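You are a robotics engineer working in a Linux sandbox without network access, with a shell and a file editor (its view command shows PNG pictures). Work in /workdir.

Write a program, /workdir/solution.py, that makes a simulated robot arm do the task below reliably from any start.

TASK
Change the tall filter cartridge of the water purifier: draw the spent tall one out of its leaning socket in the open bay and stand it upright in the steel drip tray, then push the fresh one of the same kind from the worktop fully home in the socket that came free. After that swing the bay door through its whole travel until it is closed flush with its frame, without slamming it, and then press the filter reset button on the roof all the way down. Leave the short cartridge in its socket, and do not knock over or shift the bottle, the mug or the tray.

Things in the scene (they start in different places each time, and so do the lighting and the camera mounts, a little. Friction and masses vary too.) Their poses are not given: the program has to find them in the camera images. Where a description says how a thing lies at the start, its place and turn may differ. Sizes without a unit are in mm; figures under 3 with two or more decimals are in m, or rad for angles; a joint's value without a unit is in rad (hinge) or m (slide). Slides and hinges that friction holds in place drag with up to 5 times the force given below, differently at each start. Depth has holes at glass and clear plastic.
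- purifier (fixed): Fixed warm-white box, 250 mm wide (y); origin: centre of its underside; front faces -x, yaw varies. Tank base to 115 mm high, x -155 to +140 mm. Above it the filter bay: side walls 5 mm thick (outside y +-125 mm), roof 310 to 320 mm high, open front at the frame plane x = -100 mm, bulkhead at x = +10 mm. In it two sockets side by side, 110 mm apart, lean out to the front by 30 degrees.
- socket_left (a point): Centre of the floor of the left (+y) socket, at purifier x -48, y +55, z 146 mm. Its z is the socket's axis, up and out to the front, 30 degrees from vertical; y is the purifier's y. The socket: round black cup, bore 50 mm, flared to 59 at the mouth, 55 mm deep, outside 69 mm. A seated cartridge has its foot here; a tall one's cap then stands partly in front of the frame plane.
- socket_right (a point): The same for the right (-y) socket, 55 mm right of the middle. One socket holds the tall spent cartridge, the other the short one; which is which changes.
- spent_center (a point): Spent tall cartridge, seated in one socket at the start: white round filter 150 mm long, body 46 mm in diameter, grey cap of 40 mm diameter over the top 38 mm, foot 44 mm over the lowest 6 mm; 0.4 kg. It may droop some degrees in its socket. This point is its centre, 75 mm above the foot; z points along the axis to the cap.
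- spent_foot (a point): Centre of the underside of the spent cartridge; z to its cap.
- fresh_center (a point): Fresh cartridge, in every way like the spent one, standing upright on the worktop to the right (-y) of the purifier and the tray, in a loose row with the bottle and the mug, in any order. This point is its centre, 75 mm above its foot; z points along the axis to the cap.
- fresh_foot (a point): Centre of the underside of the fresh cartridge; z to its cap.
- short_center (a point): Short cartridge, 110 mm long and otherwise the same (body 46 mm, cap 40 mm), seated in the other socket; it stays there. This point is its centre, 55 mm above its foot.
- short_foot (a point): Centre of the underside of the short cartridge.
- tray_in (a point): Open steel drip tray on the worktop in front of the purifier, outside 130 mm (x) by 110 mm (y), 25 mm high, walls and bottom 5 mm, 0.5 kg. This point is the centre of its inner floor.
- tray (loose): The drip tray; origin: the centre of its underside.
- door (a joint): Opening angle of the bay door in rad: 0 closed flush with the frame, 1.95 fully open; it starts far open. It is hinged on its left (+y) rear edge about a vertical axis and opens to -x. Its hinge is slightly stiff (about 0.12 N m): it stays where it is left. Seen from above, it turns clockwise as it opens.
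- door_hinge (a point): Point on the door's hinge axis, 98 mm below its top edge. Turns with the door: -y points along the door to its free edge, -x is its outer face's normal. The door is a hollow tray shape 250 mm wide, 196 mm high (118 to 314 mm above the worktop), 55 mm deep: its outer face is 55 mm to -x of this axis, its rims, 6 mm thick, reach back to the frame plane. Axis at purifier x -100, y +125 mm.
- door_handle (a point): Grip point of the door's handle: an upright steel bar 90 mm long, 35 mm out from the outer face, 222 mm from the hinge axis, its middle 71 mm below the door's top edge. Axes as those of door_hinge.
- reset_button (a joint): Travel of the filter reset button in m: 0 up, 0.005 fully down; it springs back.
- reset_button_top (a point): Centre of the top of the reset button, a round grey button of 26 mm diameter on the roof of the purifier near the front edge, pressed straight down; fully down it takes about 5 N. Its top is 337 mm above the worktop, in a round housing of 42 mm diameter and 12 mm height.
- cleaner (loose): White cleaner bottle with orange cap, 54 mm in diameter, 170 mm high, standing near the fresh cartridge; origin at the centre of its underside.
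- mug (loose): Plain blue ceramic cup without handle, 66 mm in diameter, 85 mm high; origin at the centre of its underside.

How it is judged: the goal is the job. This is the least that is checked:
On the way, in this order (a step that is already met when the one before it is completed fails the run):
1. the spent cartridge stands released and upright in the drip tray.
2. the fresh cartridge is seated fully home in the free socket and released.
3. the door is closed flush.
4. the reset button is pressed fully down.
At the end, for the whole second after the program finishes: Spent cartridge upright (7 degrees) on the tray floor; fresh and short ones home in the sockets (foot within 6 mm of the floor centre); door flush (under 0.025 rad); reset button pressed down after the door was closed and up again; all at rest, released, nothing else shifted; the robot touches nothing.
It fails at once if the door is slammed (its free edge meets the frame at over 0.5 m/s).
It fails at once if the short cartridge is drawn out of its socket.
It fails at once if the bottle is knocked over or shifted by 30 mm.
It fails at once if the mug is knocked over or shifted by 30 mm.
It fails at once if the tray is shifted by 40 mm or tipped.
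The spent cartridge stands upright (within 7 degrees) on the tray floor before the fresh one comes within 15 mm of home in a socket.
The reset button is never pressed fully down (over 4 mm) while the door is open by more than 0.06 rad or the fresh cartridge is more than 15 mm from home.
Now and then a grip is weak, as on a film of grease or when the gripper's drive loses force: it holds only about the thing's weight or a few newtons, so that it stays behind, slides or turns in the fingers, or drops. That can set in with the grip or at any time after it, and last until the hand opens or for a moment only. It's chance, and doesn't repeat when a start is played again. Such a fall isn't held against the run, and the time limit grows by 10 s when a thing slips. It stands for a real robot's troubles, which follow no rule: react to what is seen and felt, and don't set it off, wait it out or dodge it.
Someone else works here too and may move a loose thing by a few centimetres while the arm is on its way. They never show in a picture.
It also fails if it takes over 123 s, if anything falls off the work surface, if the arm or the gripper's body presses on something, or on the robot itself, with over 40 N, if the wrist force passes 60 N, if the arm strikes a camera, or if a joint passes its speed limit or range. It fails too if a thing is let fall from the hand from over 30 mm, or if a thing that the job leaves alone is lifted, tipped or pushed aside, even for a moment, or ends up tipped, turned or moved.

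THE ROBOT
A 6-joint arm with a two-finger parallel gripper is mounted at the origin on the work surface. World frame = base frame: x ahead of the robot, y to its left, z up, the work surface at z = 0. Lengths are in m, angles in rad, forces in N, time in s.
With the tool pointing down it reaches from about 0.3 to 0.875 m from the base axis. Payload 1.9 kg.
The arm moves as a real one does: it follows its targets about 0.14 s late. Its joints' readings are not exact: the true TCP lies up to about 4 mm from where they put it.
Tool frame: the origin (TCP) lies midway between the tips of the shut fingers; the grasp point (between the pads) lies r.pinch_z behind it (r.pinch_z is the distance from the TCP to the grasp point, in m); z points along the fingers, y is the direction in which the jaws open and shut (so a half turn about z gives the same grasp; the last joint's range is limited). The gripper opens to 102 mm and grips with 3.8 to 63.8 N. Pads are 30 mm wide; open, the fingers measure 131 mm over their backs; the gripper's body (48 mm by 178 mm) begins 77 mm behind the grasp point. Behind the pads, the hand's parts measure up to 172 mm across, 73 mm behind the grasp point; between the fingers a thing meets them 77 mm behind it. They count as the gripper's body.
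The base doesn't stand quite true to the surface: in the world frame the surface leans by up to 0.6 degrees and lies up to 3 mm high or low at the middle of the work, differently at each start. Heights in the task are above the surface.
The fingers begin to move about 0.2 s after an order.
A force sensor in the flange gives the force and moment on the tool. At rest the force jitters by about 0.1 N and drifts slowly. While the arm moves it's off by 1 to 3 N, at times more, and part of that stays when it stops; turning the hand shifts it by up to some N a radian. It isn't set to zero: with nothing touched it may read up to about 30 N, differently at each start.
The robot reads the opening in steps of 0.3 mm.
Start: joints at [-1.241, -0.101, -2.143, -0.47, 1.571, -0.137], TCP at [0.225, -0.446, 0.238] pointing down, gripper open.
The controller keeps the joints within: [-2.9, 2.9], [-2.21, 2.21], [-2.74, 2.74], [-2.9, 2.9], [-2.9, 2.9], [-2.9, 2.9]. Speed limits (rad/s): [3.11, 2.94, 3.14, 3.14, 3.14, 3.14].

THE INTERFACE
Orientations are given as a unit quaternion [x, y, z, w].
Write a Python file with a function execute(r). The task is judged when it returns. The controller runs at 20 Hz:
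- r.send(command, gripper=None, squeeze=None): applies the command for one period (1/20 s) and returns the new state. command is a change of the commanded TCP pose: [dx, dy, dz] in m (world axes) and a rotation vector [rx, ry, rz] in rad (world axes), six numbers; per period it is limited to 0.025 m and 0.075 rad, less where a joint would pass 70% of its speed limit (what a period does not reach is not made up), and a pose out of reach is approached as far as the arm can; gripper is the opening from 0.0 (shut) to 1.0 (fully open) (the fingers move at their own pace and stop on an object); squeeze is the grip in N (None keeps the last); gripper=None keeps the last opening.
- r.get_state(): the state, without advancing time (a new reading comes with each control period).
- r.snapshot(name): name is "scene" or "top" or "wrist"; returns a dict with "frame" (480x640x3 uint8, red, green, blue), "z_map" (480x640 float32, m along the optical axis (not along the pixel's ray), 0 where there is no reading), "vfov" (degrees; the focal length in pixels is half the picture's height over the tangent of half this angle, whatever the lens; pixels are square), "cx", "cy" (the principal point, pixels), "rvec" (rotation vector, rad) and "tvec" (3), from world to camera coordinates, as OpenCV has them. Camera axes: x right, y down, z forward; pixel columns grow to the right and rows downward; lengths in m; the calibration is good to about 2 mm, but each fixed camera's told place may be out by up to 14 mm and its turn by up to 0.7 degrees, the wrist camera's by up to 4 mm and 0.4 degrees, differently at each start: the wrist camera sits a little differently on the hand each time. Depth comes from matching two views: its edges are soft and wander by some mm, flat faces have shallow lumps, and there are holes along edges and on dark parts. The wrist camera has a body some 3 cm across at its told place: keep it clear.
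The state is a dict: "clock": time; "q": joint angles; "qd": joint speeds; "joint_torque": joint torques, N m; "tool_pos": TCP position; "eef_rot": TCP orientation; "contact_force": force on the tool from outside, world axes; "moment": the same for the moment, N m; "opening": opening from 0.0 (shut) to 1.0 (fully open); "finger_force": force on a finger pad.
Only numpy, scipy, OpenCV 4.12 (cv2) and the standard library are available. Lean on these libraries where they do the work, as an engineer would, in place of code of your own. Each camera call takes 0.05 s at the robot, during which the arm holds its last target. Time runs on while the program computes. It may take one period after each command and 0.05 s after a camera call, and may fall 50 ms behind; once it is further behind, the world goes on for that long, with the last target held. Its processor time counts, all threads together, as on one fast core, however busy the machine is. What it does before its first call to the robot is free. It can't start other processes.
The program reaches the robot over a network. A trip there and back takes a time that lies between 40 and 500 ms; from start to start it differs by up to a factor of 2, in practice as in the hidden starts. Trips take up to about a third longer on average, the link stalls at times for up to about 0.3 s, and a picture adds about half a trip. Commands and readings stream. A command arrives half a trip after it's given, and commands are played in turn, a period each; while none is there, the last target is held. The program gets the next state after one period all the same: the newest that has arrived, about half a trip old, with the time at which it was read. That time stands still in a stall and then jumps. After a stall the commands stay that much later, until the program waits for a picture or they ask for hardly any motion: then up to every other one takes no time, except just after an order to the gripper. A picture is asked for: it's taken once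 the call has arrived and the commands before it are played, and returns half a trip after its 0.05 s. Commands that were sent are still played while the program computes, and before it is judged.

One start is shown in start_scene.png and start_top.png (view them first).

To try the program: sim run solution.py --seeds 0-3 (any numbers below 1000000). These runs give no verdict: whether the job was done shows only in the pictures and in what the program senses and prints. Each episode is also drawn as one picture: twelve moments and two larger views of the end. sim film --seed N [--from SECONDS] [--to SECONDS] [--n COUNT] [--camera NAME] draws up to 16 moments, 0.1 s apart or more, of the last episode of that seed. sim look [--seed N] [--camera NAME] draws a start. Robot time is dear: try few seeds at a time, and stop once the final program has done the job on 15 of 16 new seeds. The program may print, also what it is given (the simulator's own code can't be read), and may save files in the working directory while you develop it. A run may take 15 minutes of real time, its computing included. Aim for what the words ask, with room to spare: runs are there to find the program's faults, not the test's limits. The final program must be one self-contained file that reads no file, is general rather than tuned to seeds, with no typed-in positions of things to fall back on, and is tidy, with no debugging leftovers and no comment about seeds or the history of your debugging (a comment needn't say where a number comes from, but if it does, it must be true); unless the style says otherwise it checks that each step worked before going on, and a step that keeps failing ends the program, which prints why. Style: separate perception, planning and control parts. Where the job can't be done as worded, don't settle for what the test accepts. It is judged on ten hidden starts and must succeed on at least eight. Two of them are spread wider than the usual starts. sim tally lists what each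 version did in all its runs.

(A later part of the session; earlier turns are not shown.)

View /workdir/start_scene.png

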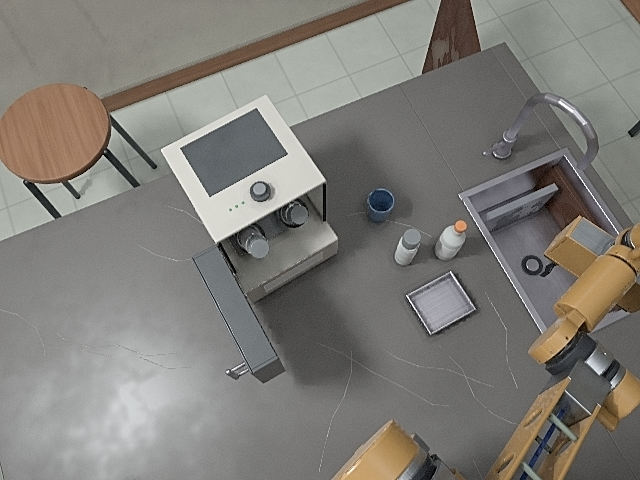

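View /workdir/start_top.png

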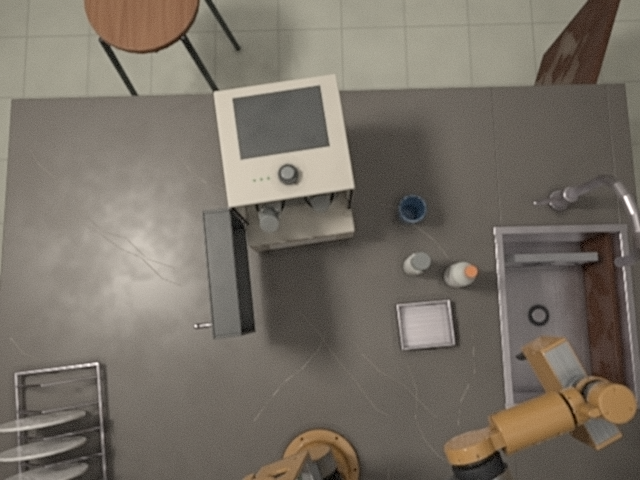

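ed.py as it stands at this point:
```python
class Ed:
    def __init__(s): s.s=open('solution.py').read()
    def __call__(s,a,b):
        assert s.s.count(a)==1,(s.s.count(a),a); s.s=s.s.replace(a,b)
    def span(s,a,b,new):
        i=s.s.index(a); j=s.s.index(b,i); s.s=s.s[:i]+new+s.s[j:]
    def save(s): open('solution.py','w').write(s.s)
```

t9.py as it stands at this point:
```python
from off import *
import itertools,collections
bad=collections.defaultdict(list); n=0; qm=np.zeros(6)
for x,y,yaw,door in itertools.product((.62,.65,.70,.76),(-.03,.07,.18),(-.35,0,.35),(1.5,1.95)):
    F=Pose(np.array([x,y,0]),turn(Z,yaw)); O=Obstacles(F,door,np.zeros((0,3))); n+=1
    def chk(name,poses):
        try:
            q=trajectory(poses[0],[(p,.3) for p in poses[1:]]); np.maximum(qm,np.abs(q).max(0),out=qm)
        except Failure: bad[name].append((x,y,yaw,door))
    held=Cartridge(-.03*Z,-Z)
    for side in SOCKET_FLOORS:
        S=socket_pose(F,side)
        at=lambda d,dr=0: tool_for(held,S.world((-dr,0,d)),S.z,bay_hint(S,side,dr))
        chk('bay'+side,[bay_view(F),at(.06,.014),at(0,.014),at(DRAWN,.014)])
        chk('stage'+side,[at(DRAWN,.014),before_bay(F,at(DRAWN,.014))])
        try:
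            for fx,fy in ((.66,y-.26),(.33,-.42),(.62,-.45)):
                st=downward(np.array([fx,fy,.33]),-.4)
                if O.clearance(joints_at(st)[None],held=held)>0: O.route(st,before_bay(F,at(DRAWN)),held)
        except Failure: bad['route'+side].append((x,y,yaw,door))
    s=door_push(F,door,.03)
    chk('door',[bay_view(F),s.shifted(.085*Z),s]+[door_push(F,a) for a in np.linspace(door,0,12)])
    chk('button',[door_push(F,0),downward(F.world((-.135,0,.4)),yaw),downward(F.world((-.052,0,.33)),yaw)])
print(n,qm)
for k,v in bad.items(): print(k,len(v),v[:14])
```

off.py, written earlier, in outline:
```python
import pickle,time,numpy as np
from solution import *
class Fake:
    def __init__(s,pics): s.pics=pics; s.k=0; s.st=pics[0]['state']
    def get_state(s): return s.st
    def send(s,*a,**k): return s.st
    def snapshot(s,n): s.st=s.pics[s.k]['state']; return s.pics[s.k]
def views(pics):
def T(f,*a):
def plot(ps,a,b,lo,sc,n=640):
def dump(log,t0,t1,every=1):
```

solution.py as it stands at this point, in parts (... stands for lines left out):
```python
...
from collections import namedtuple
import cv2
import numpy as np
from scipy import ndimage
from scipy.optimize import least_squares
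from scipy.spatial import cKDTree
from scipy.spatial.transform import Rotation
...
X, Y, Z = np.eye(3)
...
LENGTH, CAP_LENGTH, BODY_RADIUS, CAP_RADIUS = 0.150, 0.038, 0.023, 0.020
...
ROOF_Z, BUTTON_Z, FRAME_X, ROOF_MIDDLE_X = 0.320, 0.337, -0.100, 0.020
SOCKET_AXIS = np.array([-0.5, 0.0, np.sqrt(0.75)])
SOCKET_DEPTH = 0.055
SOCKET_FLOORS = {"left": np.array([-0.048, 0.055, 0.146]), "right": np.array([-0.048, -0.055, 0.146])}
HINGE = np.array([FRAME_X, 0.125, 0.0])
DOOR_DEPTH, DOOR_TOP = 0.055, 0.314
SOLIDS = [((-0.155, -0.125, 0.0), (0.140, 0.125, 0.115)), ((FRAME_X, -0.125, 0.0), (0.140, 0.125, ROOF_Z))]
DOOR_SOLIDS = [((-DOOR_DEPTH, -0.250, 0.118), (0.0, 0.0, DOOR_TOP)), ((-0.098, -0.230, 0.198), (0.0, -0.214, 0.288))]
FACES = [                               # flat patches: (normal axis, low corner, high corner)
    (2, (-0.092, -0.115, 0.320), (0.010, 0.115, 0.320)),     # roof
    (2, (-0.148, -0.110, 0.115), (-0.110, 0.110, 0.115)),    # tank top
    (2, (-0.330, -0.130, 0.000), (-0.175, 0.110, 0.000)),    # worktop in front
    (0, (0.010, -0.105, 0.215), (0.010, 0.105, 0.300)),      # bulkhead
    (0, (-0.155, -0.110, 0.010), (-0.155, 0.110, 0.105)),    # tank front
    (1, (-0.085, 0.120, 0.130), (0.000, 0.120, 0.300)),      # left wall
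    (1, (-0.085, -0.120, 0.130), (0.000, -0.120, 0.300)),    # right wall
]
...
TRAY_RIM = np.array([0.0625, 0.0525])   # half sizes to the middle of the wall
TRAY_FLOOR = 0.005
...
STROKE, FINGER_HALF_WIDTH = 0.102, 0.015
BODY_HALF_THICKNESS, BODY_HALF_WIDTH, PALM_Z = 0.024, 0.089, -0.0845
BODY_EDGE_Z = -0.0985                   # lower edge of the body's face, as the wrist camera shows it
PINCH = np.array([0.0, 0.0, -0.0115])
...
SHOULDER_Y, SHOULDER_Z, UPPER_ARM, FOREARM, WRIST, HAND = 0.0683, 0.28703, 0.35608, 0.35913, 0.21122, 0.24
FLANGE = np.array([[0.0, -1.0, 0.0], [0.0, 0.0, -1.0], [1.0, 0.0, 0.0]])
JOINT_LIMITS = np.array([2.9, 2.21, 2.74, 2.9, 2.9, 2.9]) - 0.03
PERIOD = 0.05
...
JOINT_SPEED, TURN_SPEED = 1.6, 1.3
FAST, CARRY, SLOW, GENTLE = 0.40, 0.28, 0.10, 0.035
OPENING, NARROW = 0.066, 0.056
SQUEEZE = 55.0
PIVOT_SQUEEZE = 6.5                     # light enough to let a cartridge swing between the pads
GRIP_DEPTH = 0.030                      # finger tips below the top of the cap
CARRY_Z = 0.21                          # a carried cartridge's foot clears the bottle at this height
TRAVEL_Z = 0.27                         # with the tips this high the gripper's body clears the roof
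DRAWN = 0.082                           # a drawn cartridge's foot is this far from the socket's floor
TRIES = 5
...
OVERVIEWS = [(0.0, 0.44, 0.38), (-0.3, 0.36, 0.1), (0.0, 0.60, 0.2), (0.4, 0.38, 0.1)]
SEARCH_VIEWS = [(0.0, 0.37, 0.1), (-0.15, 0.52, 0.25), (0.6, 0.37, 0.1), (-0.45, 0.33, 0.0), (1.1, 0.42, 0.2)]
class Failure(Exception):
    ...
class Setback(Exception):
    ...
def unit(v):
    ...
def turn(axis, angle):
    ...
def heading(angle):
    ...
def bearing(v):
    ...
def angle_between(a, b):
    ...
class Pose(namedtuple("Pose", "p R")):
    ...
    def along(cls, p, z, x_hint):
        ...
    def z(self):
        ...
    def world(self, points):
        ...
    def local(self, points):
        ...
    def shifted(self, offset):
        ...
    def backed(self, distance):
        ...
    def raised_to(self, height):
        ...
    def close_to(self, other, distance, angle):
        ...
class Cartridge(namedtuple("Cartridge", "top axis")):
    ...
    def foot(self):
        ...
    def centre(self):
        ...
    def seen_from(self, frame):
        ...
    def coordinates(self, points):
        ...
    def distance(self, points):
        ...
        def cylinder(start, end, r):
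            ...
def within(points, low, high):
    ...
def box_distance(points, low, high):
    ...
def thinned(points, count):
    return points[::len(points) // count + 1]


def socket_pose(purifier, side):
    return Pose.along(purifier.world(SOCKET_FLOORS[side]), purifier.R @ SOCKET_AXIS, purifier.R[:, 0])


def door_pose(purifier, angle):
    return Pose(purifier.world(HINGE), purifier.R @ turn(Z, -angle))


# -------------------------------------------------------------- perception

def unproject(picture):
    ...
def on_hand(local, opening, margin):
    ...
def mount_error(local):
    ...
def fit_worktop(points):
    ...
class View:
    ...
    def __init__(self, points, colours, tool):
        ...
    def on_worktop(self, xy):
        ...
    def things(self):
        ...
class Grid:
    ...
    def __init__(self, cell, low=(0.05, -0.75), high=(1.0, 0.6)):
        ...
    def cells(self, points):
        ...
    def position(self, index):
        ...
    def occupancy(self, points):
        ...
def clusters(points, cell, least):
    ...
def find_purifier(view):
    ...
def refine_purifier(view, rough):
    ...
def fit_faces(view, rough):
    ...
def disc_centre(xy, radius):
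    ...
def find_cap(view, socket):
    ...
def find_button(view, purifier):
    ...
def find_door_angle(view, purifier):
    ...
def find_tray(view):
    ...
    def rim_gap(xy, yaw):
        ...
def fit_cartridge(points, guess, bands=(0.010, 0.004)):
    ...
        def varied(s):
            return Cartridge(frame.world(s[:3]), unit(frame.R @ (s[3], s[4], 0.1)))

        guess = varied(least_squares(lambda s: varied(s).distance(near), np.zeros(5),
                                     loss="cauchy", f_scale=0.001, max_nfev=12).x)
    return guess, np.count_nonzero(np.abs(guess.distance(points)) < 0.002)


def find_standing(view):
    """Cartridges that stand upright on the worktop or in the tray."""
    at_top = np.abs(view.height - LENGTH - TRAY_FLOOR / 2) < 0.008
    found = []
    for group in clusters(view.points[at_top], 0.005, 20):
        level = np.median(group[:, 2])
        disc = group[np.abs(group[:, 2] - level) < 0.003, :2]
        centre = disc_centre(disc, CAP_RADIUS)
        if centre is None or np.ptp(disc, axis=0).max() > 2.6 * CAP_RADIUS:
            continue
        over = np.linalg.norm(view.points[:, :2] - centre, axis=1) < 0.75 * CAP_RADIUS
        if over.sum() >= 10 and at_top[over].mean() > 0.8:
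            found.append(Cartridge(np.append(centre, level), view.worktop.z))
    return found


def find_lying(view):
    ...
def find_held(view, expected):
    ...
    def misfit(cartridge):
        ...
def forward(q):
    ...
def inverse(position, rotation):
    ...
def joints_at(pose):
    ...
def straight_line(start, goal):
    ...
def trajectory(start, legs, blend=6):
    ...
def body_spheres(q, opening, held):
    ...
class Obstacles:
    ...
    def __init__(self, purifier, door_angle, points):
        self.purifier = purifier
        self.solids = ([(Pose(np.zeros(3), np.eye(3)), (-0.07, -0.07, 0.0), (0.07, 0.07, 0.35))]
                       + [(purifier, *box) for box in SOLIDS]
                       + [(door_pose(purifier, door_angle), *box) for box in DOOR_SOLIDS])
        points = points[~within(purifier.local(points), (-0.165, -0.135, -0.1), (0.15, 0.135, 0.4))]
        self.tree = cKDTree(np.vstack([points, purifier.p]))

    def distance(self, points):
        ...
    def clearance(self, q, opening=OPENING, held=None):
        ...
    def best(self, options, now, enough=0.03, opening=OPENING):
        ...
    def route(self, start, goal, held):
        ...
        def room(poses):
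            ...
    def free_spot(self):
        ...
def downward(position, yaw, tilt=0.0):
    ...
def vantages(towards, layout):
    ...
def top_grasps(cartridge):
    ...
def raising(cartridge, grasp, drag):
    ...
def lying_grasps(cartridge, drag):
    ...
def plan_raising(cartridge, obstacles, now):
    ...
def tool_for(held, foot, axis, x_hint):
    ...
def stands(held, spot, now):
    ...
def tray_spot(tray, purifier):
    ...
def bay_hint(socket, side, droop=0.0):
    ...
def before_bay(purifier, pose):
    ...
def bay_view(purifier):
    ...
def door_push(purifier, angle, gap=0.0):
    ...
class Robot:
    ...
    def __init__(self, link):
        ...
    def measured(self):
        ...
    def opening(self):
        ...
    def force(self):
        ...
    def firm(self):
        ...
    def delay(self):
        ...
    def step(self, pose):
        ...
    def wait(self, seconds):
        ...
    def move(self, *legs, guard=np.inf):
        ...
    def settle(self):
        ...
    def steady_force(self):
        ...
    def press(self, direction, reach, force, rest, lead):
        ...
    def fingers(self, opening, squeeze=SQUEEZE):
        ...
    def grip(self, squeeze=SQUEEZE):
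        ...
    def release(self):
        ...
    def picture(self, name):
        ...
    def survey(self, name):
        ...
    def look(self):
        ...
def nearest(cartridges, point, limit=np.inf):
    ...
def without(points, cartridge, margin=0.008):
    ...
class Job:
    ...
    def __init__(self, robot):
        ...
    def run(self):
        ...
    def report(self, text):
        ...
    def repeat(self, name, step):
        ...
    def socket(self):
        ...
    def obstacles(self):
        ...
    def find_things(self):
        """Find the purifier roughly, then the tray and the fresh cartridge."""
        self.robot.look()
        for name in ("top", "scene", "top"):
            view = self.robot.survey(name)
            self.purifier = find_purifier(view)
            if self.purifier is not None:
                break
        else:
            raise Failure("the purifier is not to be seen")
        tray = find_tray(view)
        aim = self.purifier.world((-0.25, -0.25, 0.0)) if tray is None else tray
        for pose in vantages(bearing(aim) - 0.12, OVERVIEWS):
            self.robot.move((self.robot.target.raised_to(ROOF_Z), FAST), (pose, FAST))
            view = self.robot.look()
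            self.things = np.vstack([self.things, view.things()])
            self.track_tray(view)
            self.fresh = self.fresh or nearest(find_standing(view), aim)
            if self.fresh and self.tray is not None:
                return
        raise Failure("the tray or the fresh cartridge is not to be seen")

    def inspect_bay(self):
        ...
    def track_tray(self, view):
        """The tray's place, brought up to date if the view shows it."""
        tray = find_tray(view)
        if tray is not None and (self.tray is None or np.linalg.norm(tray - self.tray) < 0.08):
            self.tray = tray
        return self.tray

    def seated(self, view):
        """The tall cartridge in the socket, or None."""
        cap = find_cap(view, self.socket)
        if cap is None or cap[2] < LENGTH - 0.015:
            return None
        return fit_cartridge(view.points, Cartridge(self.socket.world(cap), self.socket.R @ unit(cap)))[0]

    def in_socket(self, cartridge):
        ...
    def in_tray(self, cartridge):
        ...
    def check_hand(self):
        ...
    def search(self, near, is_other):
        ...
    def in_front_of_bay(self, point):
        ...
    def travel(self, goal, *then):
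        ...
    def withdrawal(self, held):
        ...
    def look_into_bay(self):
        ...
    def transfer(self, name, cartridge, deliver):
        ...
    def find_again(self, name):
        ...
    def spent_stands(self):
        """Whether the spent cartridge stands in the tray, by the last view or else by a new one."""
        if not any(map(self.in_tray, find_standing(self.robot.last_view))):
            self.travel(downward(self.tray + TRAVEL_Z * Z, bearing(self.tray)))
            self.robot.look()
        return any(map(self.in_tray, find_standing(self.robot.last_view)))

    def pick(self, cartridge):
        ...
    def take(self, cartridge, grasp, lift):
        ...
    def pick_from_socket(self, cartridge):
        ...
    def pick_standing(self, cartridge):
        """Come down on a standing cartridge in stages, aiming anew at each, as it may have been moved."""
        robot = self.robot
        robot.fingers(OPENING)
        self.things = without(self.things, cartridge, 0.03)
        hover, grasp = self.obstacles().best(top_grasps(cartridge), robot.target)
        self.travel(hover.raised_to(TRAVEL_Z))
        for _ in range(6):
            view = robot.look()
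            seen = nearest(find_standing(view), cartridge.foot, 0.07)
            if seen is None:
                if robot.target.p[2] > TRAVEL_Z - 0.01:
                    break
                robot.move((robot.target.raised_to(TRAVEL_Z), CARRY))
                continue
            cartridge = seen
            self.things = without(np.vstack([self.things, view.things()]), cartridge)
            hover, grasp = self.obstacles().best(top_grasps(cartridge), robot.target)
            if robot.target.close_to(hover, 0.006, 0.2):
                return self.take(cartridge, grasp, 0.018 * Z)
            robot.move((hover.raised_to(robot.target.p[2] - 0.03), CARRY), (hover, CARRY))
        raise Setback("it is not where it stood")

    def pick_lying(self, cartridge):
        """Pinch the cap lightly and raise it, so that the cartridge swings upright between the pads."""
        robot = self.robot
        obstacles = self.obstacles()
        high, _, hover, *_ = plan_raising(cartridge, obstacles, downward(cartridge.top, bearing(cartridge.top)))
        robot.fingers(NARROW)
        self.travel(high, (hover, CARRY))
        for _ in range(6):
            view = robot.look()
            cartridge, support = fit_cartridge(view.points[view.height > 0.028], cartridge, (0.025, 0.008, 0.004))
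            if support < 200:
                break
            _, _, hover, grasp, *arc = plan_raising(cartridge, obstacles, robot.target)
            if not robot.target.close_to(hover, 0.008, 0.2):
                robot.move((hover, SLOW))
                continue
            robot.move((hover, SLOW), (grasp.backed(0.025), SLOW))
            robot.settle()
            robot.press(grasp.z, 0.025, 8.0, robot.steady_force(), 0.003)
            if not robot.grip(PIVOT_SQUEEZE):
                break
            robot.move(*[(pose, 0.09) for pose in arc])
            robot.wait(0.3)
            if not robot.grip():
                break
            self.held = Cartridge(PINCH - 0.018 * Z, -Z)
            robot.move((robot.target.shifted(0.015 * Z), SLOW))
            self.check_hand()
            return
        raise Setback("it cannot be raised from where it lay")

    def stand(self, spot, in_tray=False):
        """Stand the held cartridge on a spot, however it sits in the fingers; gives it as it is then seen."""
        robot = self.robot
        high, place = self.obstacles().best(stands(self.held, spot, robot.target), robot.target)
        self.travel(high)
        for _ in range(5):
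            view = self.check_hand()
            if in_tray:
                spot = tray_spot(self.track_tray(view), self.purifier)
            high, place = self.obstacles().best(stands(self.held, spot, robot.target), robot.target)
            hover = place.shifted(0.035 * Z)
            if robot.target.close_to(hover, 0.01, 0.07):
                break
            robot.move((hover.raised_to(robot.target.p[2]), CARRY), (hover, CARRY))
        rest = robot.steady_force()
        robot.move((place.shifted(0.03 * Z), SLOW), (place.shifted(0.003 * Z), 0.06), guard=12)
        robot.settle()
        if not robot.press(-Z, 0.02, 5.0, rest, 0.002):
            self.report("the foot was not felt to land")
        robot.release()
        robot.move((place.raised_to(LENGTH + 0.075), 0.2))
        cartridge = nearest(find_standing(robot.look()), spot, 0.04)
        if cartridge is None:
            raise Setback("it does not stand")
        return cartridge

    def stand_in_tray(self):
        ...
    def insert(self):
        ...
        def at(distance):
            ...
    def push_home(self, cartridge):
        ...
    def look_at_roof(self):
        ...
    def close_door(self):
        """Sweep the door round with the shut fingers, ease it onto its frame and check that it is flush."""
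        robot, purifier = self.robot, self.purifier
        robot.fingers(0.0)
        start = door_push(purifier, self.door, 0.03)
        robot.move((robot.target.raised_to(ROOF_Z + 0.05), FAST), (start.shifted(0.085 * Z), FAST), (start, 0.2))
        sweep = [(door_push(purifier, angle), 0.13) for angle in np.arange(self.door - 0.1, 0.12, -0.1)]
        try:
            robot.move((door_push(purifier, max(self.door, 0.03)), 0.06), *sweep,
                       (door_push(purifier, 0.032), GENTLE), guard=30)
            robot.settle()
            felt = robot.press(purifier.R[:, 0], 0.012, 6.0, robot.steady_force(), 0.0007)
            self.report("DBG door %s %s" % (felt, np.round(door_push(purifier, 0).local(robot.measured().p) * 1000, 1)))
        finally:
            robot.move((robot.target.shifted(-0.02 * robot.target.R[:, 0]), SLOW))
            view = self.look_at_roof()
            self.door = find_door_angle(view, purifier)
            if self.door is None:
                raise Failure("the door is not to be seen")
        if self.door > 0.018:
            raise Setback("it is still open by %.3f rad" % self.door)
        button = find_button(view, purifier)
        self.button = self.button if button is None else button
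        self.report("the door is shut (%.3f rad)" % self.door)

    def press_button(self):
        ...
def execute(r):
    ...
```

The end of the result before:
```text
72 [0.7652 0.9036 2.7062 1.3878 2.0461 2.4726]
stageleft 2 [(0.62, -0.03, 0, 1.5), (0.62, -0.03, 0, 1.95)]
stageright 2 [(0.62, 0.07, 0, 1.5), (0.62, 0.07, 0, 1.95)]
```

```bash
cd /workdir; python3 - <<'E'
from ed import Ed
e=Ed(); e("purifier.R @ (-0.07, 0.0, 0.0)","purifier.R @ (-0.068, 0.0, 0.02)"); e.save()
E
python3 t9.py; cat > t10.py <<'E'
from off import *
for f,t in (('data/r_00921_3.pkl',27.6),('data/r_04278_4.pkl',13.3),('data/r_03868_9.pkl',20.3),('data/r_01157_10.pkl',19.0)):
    log,pics=pickle.load(open(f,'rb')); V=views(pics); c=find_standing(V[2])[0]
    print(f,c.top,[round(p['state']['clock'],1) for p in pics[5:14]])
    for s,_,_ in log:
        if abs(s['clock']-t)<.13: print('  ',round(s['clock'],2),s['tool_pos']-c.centre,np.linalg.norm(s['tool_pos']-c.centre).round(3))
    print('  min before',min(np.linalg.norm(s['tool_pos']-c.centre) for s,_,_ in log if s['clock']<t-.3))
E
python3 t10.py
```

```text
72 [0.7602 0.9091 2.6616 1.3878 2.0461 2.4726]
data/r_00921_3.pkl [0.6542 0.057  0.156 ] [12.7, 14.5, 16.0, 17.5, 19.0, 24.4, 26.7, 28.1, 29.2]
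   27.48 [-0.1876 -0.4418  0.1333] 0.498
   27.53 [-0.1882 -0.4415  0.1226] 0.495
  min before 0.1917134998288226
data/r_04278_4.pkl [ 0.5643 -0.3885  0.1484] [12.1, 13.9, 15.6, 17.1, 18.6, 24.3, 26.2, 27.7, 30.9]
   13.21 [-0.1174  0.1834  0.1506] 0.265
   13.26 [-0.118   0.1838  0.137 ] 0.258
   13.31 [-0.1188  0.1843  0.1253] 0.253
   13.37 [-0.1189  0.1843  0.1143] 0.247
  min before 0.30466251719471454
data/r_03868_9.pkl [ 0.3155 -0.3964  0.1529] [11.0, 12.7, 17.3, 19.4, 20.5, 21.7, 24.7, 28.5, 37.7]
   20.18 [0.0008 0.0016 0.1302] 0.13
   20.23 [0.0004 0.0023 0.1215] 0.122
  min before 0.17028786406649157
data/r_01157_10.pkl [ 0.4802 -0.4004  0.1537] [10.5, 12.1, 16.6, 18.2, 19.4, 20.4, 23.3, 26.6, 36.0]
   18.88 [ 0.0032 -0.0011  0.1358] 0.136
   18.92 [ 0.003  -0.0009  0.1287] 0.129
   18.98 [ 0.0026 -0.0005  0.1208] 0.121
   19.01 [ 0.0025 -0.0004  0.1175] 0.118
  min before 0.17901242655255886
```

```bash
cd /workdir; python3 - <<'E'
from ed import Ed
import re
e=Ed()
e('''def find_standing(view):
    """Cartridges that stand upright on the worktop or in the tray."""
    at_top = np.abs(view.height - LENGTH - TRAY_FLOOR / 2) < 0.008
''','''def find_standing(view, purifier):
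    """Cartridges that stand upright on the worktop or in the tray."""
    at_top = (np.abs(view.height - LENGTH - TRAY_FLOOR / 2) < 0.008) & ~in_purifier(purifier, view.points)
''')
e('''def door_pose(''','''def in_purifier(purifier, points):
    return within(purifier.local(points), (-0.165, -0.135, -0.1), (0.15, 0.135, 0.4))


def door_pose(''')
e('''        points = points[~within(purifier.local(points), (-0.165, -0.135, -0.1), (0.15, 0.135, 0.4))]
        self.tree = cKDTree(np.vstack([points, purifier.p]))''','''        self.tree = cKDTree(points[~in_purifier(purifier, points)])''')
e.s=e.s.replace("find_standing(view)","self.standing(view)").replace("find_standing(robot.look())","self.standing(robot.look())").replace("find_standing(self.robot.last_view)","self.standing(self.robot.last_view)")
e('''    def seated(self, view):''','''    def standing(self, view):
        return find_standing(view, self.purifier)

    def seated(self, view):''')
e('''        self.travel(hover.raised_to(TRAVEL_Z))
        for _ in range(6):''','''        self.travel(hover.raised_to(TRAVEL_Z), (hover, CARRY))
        for _ in range(8):''')
e('''            if robot.target.close_to(hover, 0.006, 0.2):
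                return self.take(cartridge, grasp, 0.018 * Z)
            robot.move((hover.raised_to(robot.target.p[2] - 0.03), CARRY), (hover, CARRY))
''','''            just_above = grasp.backed(GRIP_DEPTH + 0.008)
            if robot.target.close_to(just_above, 0.005, 0.2):
                return self.take(cartridge, grasp, 0.018 * Z)
            if robot.target.close_to(hover, 0.008, 0.2):
                robot.move((just_above, SLOW))
            else:
                robot.move((robot.target.raised_to(hover.p[2]), CARRY), (hover, CARRY))
''')
e.s=re.sub(r'\n *self.report\("DBG[^\n]*','',e.s)
e("            felt = robot.press(","            robot.press(")
e.save()
E
rm inject.txt; sed -n '/^# -* control/,$p' solution.py; awk 'length>120' solution.py
```

```text
# ----------------------------------------------------------------- control

class Robot:
    """Streams motions to the arm, works the gripper and takes pictures."""

    def __init__(self, link):
        self.link = link
        self.state = link.get_state()
        self.target = self.measured()
        self.holding, self.squeeze = False, SQUEEZE
        self.mount = self.mount_shift = self.last_view = None
        self.picture_times = []

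    def measured(self):
        return Pose(np.array(self.state["tool_pos"]), Rotation.from_quat(self.state["eef_rot"]).as_matrix())

    @property
    def opening(self):
        return self.state["opening"] * STROKE

    @property
    def force(self):
        return np.array(self.state["contact_force"])

    @property
    def firm(self):
        return self.state["finger_force"] > 0.6 * self.squeeze

    @property
    def delay(self):
        """Time until a command shows in the readings; a picture takes one and a half trips."""
        return np.median(self.picture_times) / 1.5 + 0.17

    def step(self, pose):
        swing = Rotation.from_matrix(pose.R @ self.target.R.T).as_rotvec()
        self.state = self.link.send(np.concatenate([pose.p - self.target.p, swing]))
        self.target = pose
        if self.holding and self.opening < CAP_RADIUS:
            self.holding = False
            raise Setback("the cartridge slipped out of the fingers")

    def wait(self, seconds):
        for _ in range(round(seconds / PERIOD)):
            self.step(self.target)

    def move(self, *legs, guard=np.inf):
        """Follow (pose, speed) legs; if the force changes by more than the guard, back off."""
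        rest = self.force
        for position, rotation in zip(*forward(trajectory(self.target, legs))):
            self.step(Pose(position, rotation))
            if np.linalg.norm(self.force - rest) > guard:
                self.move((self.measured(), FAST))
                raise Setback("the hand met something on its way")

    def settle(self):
        """Wait until the readings show the arm at rest after the last command."""
        self.wait(self.delay)
        for _ in range(20):
            if np.abs(self.state["qd"]).max() < 0.015:
                return
            self.step(self.target)

    def steady_force(self):
        readings = []
        for _ in range(3):
            self.step(self.target)
            readings.append(self.force)
        return np.mean(readings, axis=0)

    def press(self, direction, reach, force, rest, lead):
        """Creep on until the push back, beyond the reading at rest, reaches the force; tells if it did.

        The target is kept within `lead` of the arm's last known place, which bounds
        the force at a hard stop however late the readings come.
        """
        start, origin, travel = self.target, self.measured().p, 0.0
        while (rest - self.force) @ direction < force:
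            if travel >= reach:
                return False
            allowed = (self.measured().p - origin) @ direction + lead
            travel = np.clip(allowed, travel + 0.0004 * PERIOD, travel + 4 * lead * PERIOD)
            self.step(start.shifted(travel * direction))
        return True

    def fingers(self, opening, squeeze=SQUEEZE):
        self.holding, self.squeeze = False, squeeze
        self.state = self.link.send(np.zeros(6), gripper=opening / STROKE, squeeze=squeeze)

    def grip(self, squeeze=SQUEEZE):
        """Shut the fingers; tells if they hold something as thick as a cartridge, and firmly."""
        self.wait(0.1)
        self.fingers(0.0, squeeze)
        for _ in range(round((self.delay + 1.0) / PERIOD)):
            self.step(self.target)
            if self.firm and 0.036 < self.opening < 0.049:
                self.holding = True
                break
        return self.holding

    def release(self):
        self.fingers(OPENING)
        for _ in range(60):
            self.step(self.target)
            if self.opening > OPENING - 0.008:
                return
        raise Failure("the fingers do not open")

    def picture(self, name):
        asked = self.state["clock"]
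        picture = self.link.snapshot(name)
        self.state = self.link.get_state()
        self.picture_times.append(self.state["clock"] - asked)
        return unproject(picture)

    def survey(self, name):
        """View from a fixed camera."""
        return View(*self.picture(name)[1:], self.measured())

    def look(self):
        """View from the wrist camera; the first, with the hand open and still, shows how it sits on the hand."""
        self.wait(0.25)
        camera, points, colours = self.picture("wrist")
        if self.mount is None:
            tool = self.measured()
            self.mount = Pose(tool.local(camera.p), tool.R.T @ camera.R)
            self.mount_shift = mount_error(tool.local(points))
        rotation = camera.R @ self.mount.R.T
        tool = Pose(camera.p - rotation @ self.mount.p, rotation)
        points += tool.R @ self.mount_shift
        keep = ~on_hand(tool.local(points), self.opening, 0.003)
        self.last_view = View(points[keep], colours[keep], tool)
        return self.last_view


# --------------------------------------------------------------------- job

def nearest(cartridges, point, limit=np.inf):
    """The cartridge whose centre, seen from above, is nearest to the point and within the limit; or None."""
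    gaps = [np.linalg.norm(cartridge.centre[:2] - point[:2]) for cartridge in cartridges]
    return cartridges[np.argmin(gaps)] if gaps and min(gaps) < limit else None


def without(points, cartridge, margin=0.008):
    return points[cartridge.distance(points) > margin]


class Job:
    """The steps of the job, and what is known of the scene."""

    def __init__(self, robot):
        self.robot = robot
        self.purifier = self.side = self.button = self.door = None
        self.tray = self.spent = self.fresh = None
        self.things = np.empty((0, 3))
        self.held = None

    def run(self):
        self.find_things()
        self.inspect_bay()
        self.transfer("spent", self.spent, self.stand_in_tray)
        self.transfer("fresh", self.fresh, self.insert)
        self.repeat("closing the door", self.close_door)
        self.repeat("pressing the button", self.press_button)

    def report(self, text):
        print("%5.1f s  %s" % (self.robot.state["clock"], text))

    def repeat(self, name, step):
        for _ in range(3):
            try:
                return step()
            except Setback as setback:
                self.report("%s: %s" % (name, setback))
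        raise Failure("%s keeps failing" % name)

    # -- knowing the scene

    @property
    def socket(self):
        return socket_pose(self.purifier, self.side)

    def obstacles(self):
        return Obstacles(self.purifier, self.door, self.things)

    def find_things(self):
        """Find the purifier roughly, then the tray and the fresh cartridge."""
        self.robot.look()
        for name in ("top", "scene", "top"):
            view = self.robot.survey(name)
            self.purifier = find_purifier(view)
            if self.purifier is not None:
                break
        else:
            raise Failure("the purifier is not to be seen")
        tray = find_tray(view)
        aim = self.purifier.world((-0.25, -0.25, 0.0)) if tray is None else tray
        for pose in vantages(bearing(aim) - 0.12, OVERVIEWS):
            self.robot.move((self.robot.target.raised_to(ROOF_Z), FAST), (pose, FAST))
            view = self.robot.look()
            self.things = np.vstack([self.things, view.things()])
            self.track_tray(view)
            self.fresh = self.fresh or nearest(self.standing(view), aim)
            if self.fresh and self.tray is not None:
                return
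        raise Failure("the tray or the fresh cartridge is not to be seen")

    def inspect_bay(self):
        """Fix the purifier's pose and find the tall cartridge, the door and the button."""
        for _ in range(3):
            self.robot.move((bay_view(self.purifier), FAST))
            view = self.robot.look()
            purifier = refine_purifier(view, self.purifier)
            if purifier is None:
                continue
            self.purifier = purifier
            self.door, self.button = find_door_angle(view, purifier), find_button(view, purifier)
            for self.side in SOCKET_FLOORS:
                self.spent = self.seated(view)
                if self.spent and self.door is not None and self.button is not None:
                    self.report("the spent cartridge is in the %s socket" % self.side)
                    return
        raise Failure("the bay, the tall cartridge, the door or the button is not to be made out")

    def track_tray(self, view):
        """The tray's place, brought up to date if the view shows it."""
        tray = find_tray(view)
        if tray is not None and (self.tray is None or np.linalg.norm(tray - self.tray) < 0.08):
            self.tray = tray
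        return self.tray

    def standing(self, view):
        return find_standing(view, self.purifier)

    def seated(self, view):
        """The tall cartridge in the socket, or None."""
        cap = find_cap(view, self.socket)
        if cap is None or cap[2] < LENGTH - 0.015:
            return None
        return fit_cartridge(view.points, Cartridge(self.socket.world(cap), self.socket.R @ unit(cap)))[0]

    def in_socket(self, cartridge):
        return np.linalg.norm(cartridge.foot - self.socket.p) < SOCKET_DEPTH

    def in_tray(self, cartridge):
        return angle_between(cartridge.axis, Z) < 0.1 and np.linalg.norm((cartridge.foot - self.tray)[:2]) < 0.05

    def check_hand(self):
        """Look at the held cartridge and note how it now sits in the fingers."""
        for _ in range(2):
            view = self.robot.look()
            held = find_held(view, self.held)
            if held:
                self.held = held
                return view
        raise Failure("the cartridge in the hand is not to be made out")

    def search(self, near, is_other):
        """Find a cartridge that was last near the given point: in the socket, standing or lying."""
        if self.in_front_of_bay(near):
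            cartridge = self.seated(self.look_into_bay())
            if cartridge:
                return cartridge
        seen = []
        for pose in vantages(np.clip(bearing(near), -0.55, -0.1), SEARCH_VIEWS):
            self.travel(pose)
            view = self.robot.look()
            seen.append(view.things())
            self.track_tray(view)
            found = self.standing(view) + find_lying(view)
            cartridge = nearest([c for c in found if not is_other(c)], near)
            if cartridge:
                self.things = without(np.vstack(seen), cartridge)
                return cartridge
        raise Failure("the cartridge is lost")

    # -- getting about

    def in_front_of_bay(self, point):
        x, y, _ = self.purifier.local(point)
        return x > -0.26 and abs(y) < 0.13

    def travel(self, goal, *then):
        """Go to a pose by a free way, and on along further legs."""
        held = self.held if self.robot.holding else None
        speed = FAST if held is None else CARRY
        legs = self.withdrawal(held)
        start = legs[-1][0] if legs else self.robot.target
        self.robot.move(*legs, *[(pose, speed) for pose in self.obstacles().route(start, goal, held)], *then)

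    def withdrawal(self, held):
        """Legs that take the hand out of the bay, or up from among the things on the worktop."""
        pose = self.robot.target
        x, _, z = self.purifier.local(pose.p)
        if self.in_front_of_bay(pose.p) and x > -0.19 and 0.2 < z < ROOF_Z + 0.04:
            out = max(DRAWN + LENGTH - GRIP_DEPTH - self.socket.local(pose.p)[2], 0.0)
            drawn = pose.shifted(out * self.socket.z)
            return [(drawn, SLOW), (before_bay(self.purifier, drawn), CARRY)]
        lowest = pose.p[2] - TRAVEL_Z if held is None else pose.world([held.foot, held.top])[:, 2].min() - CARRY_Z
        return [(pose.shifted(-lowest * Z), CARRY)] if lowest < -0.002 else []

    def look_into_bay(self):
        self.travel(bay_view(self.purifier))
        return self.robot.look()

    # -- moving cartridges

    def transfer(self, name, cartridge, deliver):
        """Pick a cartridge up and deliver it, finding it anew after each setback."""
        for _ in range(TRIES):
            try:
                if self.robot.holding and name == "fresh":
                    cartridge = self.stand(self.obstacles().free_spot())
                if self.robot.holding:
                    deliver()
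                else:
                    cartridge = cartridge or self.find_again(name)
                    if name == "fresh" and self.in_socket(cartridge):
                        self.push_home(cartridge)
                    elif not (name == "spent" and self.in_tray(cartridge)):
                        self.pick(cartridge)
                        deliver()
                self.report("the %s cartridge is in place" % name)
                return
            except Setback as setback:
                self.report("%s cartridge: %s" % (name, setback))
                cartridge = None
        raise Failure("moving the %s cartridge keeps failing" % name)

    def find_again(self, name):
        """Find a cartridge after a setback, and put right what its fall did to the spent one."""
        near = self.robot.measured().p
        self.robot.fingers(OPENING)
        if name == "spent":
            return self.search(near, lambda c: angle_between(c.axis, Z) < 0.1 and nearest([c], self.fresh.foot, 0.05))
        cartridge = self.search(near, self.in_tray)
        if not self.in_socket(cartridge) and not self.spent_stands():
            self.transfer("spent", self.search(self.tray, lambda c: False), self.stand_in_tray)
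            cartridge = self.search(near, self.in_tray)
        return cartridge

    def spent_stands(self):
        """Whether the spent cartridge stands in the tray, by the last view or else by a new one."""
        if not any(map(self.in_tray, self.standing(self.robot.last_view))):
            self.travel(downward(self.tray + TRAVEL_Z * Z, bearing(self.tray)))
            self.robot.look()
        return any(map(self.in_tray, self.standing(self.robot.last_view)))

    def pick(self, cartridge):
        if self.in_socket(cartridge):
            self.pick_from_socket(cartridge)
        elif angle_between(cartridge.axis, Z) < 0.1:
            self.pick_standing(cartridge)
        else:
            self.pick_lying(cartridge)

    def take(self, cartridge, grasp, lift):
        """Grip and lift a little; if the grip is seen or felt to be weak, set the cartridge back and grip anew."""
        robot = self.robot
        for _ in range(3):
            robot.move((grasp, SLOW), guard=20)
            if robot.grip():
                self.held = expected = cartridge.seen_from(grasp)
                robot.move((grasp.shifted(lift), 0.06))
                self.check_hand()
                slid = (expected.top - self.held.top) @ expected.axis
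                if slid < 0.006 and robot.firm:
                    return
                robot.move((grasp.shifted(lift * np.clip(slid / np.linalg.norm(lift), 0.1, 1.0)), 0.06))
            self.report("the grip is weak or empty")
            robot.release()
        raise Setback("it cannot be gripped there")

    def pick_from_socket(self, cartridge):
        socket = self.socket
        tips = cartridge.top - GRIP_DEPTH * cartridge.axis
        grasp = Pose.along(tips, -socket.z, bay_hint(socket, self.side, -socket.local(tips)[0]))
        self.robot.fingers(OPENING)
        self.robot.move((grasp.backed(GRIP_DEPTH + 0.03), FAST))
        self.take(cartridge, grasp, 0.018 * socket.z)

    def pick_standing(self, cartridge):
        """Come down on a standing cartridge in stages, aiming anew at each, as it may have been moved."""
        robot = self.robot
        robot.fingers(OPENING)
        self.things = without(self.things, cartridge, 0.03)
        hover, grasp = self.obstacles().best(top_grasps(cartridge), robot.target)
        self.travel(hover.raised_to(TRAVEL_Z), (hover, CARRY))
        for _ in range(8):
            view = robot.look()
            seen = nearest(self.standing(view), cartridge.foot, 0.07)
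            if seen is None:
                if robot.target.p[2] > TRAVEL_Z - 0.01:
                    break
                robot.move((robot.target.raised_to(TRAVEL_Z), CARRY))
                continue
            cartridge = seen
            self.things = without(np.vstack([self.things, view.things()]), cartridge)
            hover, grasp = self.obstacles().best(top_grasps(cartridge), robot.target)
            just_above = grasp.backed(GRIP_DEPTH + 0.008)
            if robot.target.close_to(just_above, 0.005, 0.2):
                return self.take(cartridge, grasp, 0.018 * Z)
            if robot.target.close_to(hover, 0.008, 0.2):
                robot.move((just_above, SLOW))
            else:
                robot.move((robot.target.raised_to(hover.p[2]), CARRY), (hover, CARRY))
        raise Setback("it is not where it stood")

    def pick_lying(self, cartridge):
        """Pinch the cap lightly and raise it, so that the cartridge swings upright between the pads."""
        robot = self.robot
        obstacles = self.obstacles()
        high, _, hover, *_ = plan_raising(cartridge, obstacles, downward(cartridge.top, bearing(cartridge.top)))
        robot.fingers(NARROW)
        self.travel(high, (hover, CARRY))
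        for _ in range(6):
            view = robot.look()
            cartridge, support = fit_cartridge(view.points[view.height > 0.028], cartridge, (0.025, 0.008, 0.004))
            if support < 200:
                break
            _, _, hover, grasp, *arc = plan_raising(cartridge, obstacles, robot.target)
            if not robot.target.close_to(hover, 0.008, 0.2):
                robot.move((hover, SLOW))
                continue
            robot.move((hover, SLOW), (grasp.backed(0.025), SLOW))
            robot.settle()
            robot.press(grasp.z, 0.025, 8.0, robot.steady_force(), 0.003)
            if not robot.grip(PIVOT_SQUEEZE):
                break
            robot.move(*[(pose, 0.09) for pose in arc])
            robot.wait(0.3)
            if not robot.grip():
                break
            self.held = Cartridge(PINCH - 0.018 * Z, -Z)
            robot.move((robot.target.shifted(0.015 * Z), SLOW))
            self.check_hand()
            return
        raise Setback("it cannot be raised from where it lay")

    def stand(self, spot, in_tray=False):
        """Stand the held cartridge on a spot, however it sits in the fingers; gives it as it is then seen."""
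        robot = self.robot
        high, place = self.obstacles().best(stands(self.held, spot, robot.target), robot.target)
        self.travel(high)
        for _ in range(5):
            view = self.check_hand()
            if in_tray:
                spot = tray_spot(self.track_tray(view), self.purifier)
            high, place = self.obstacles().best(stands(self.held, spot, robot.target), robot.target)
            hover = place.shifted(0.035 * Z)
            if robot.target.close_to(hover, 0.01, 0.07):
                break
            robot.move((hover.raised_to(robot.target.p[2]), CARRY), (hover, CARRY))
        rest = robot.steady_force()
        robot.move((place.shifted(0.03 * Z), SLOW), (place.shifted(0.003 * Z), 0.06), guard=12)
        robot.settle()
        if not robot.press(-Z, 0.02, 5.0, rest, 0.002):
            self.report("the foot was not felt to land")
        robot.release()
        robot.move((place.raised_to(LENGTH + 0.075), 0.2))
        cartridge = nearest(self.standing(robot.look()), spot, 0.04)
        if cartridge is None:
            raise Setback("it does not stand")
        return cartridge

    def stand_in_tray(self):
        self.spent = self.stand(self.tray, in_tray=True)
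        if not self.in_tray(self.spent):
            raise Setback("it does not stand in the tray")
        self.things = np.vstack([self.things, self.robot.last_view.things()])

    def insert(self):
        """Lead the held cartridge into the socket, push it home and check that it is."""
        robot, socket = self.robot, self.socket

        def at(distance):
            if angle_between(self.held.axis, -Z) > 0.11 or self.held.top[2] > -0.017:
                raise Setback("it sits askew in the fingers")
            return tool_for(self.held, socket.world(distance * Z), socket.z, bay_hint(socket, self.side))

        self.travel(before_bay(self.purifier, at(DRAWN)), (at(DRAWN), 0.15))
        self.check_hand()
        rest = robot.steady_force()
        robot.move((at(SOCKET_DEPTH + 0.003), SLOW))
        robot.settle()
        if robot.press(-socket.z, 0.015, 12.0, rest, 0.0035):
            raise Setback("it catches on the socket's mouth")
        robot.move((at(0.003), GENTLE), guard=20)
        robot.settle()
        robot.press(-socket.z, 0.018, 10.0, rest, 0.0015)
        robot.release()
        cartridge = self.seated(self.look_into_bay())
        if cartridge is None:
            raise Setback("it is not in the socket")
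        self.push_home(cartridge)

    def push_home(self, cartridge):
        """Check that a cartridge in the socket is home, and push on its cap while it is not."""
        robot, socket = self.robot, self.socket
        for tolerance in (0.003, 0.004, 0.004):
            proud = socket.local(cartridge.top)[2] - LENGTH
            if proud < tolerance:
                return self.report("its cap is %+.1f mm from the height of a seated one" % (1000 * proud))
            touch = Pose.along(cartridge.top, -socket.z, bay_hint(socket, self.side))
            robot.fingers(0.0)
            robot.move((touch.backed(0.04), CARRY), (touch.backed(0.005), SLOW))
            robot.settle()
            robot.press(-socket.z, 0.06, 18.0, robot.steady_force(), 0.002)
            cartridge = self.seated(self.look_into_bay())
            if cartridge is None:
                break
        raise Failure("the fresh cartridge does not go home")

    # -- door and button

    def look_at_roof(self):
        pose = Pose.along(self.purifier.world((-0.135, 0.0, 0.40)), -self.purifier.z, self.purifier.R[:, 0])
        self.robot.move((self.robot.target.raised_to(pose.p[2] - 0.02), CARRY), (pose, FAST))
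        return self.robot.look()

    def close_door(self):
        """Sweep the door round with the shut fingers, ease it onto its frame and check that it is flush."""
        robot, purifier = self.robot, self.purifier
        robot.fingers(0.0)
        start = door_push(purifier, self.door, 0.03)
        robot.move((robot.target.raised_to(ROOF_Z + 0.05), FAST), (start.shifted(0.085 * Z), FAST), (start, 0.2))
        sweep = [(door_push(purifier, angle), 0.13) for angle in np.arange(self.door - 0.1, 0.12, -0.1)]
        try:
            robot.move((door_push(purifier, max(self.door, 0.03)), 0.06), *sweep,
                       (door_push(purifier, 0.032), GENTLE), guard=30)
            robot.settle()
            robot.press(purifier.R[:, 0], 0.012, 6.0, robot.steady_force(), 0.0007)
        finally:
            robot.move((robot.target.shifted(-0.02 * robot.target.R[:, 0]), SLOW))
            view = self.look_at_roof()
            self.door = find_door_angle(view, purifier)
            if self.door is None:
                raise Failure("the door is not to be seen")
        if self.door > 0.018:
            raise Setback("it is still open by %.3f rad" % self.door)
        button = find_button(view, purifier)
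        self.button = self.button if button is None else button
        self.report("the door is shut (%.3f rad)" % self.door)

    def press_button(self):
        """Press until the button's stop is felt, and check that it comes up again."""
        robot = self.robot
        touch = Pose.along(self.purifier.world(self.button), -self.purifier.z, self.purifier.R[:, 0])
        robot.move((touch.backed(0.04), CARRY), (touch.backed(0.012), SLOW))
        robot.settle()
        rest = robot.steady_force()
        robot.move((touch.backed(0.001), GENTLE))
        robot.settle()
        stopped = robot.press(touch.z, 0.014, 11.0, rest, 0.001)
        robot.wait(0.2)
        depth = touch.local(robot.measured().p)[2]
        robot.move((touch.backed(0.03), SLOW))
        button = find_button(self.look_at_roof(), self.purifier)
        if not stopped or depth < 0.001:
            raise Setback("its stop was not felt")
        if button is None or button[2] < self.button[2] - 0.003:
            raise Setback("it is not seen to be up again")
        self.report("the button was pressed to its stop, %.1f mm below its seen top" % (1000 * depth))


def execute(r):
    job = Job(Robot(r))
    try:
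        job.run()
    except Failure as failure:
        job.report("stopped: %s" % failure)
    else:
        job.report("done")
    grasps = [Pose.along(tips, -cartridge.axis, heading(bearing(tips) + yaw)) for yaw in np.radians(np.arange(-100, 101, 10))]
            runs.append((hover.raised_to(TRAVEL_Z), hover.raised_to(0.19), hover, grasp, *raising(cartridge, grasp, drag)))
    """Shut fingers against the door's outer face, short of the handle; they turn with it while the wrist has range to spare."""
```

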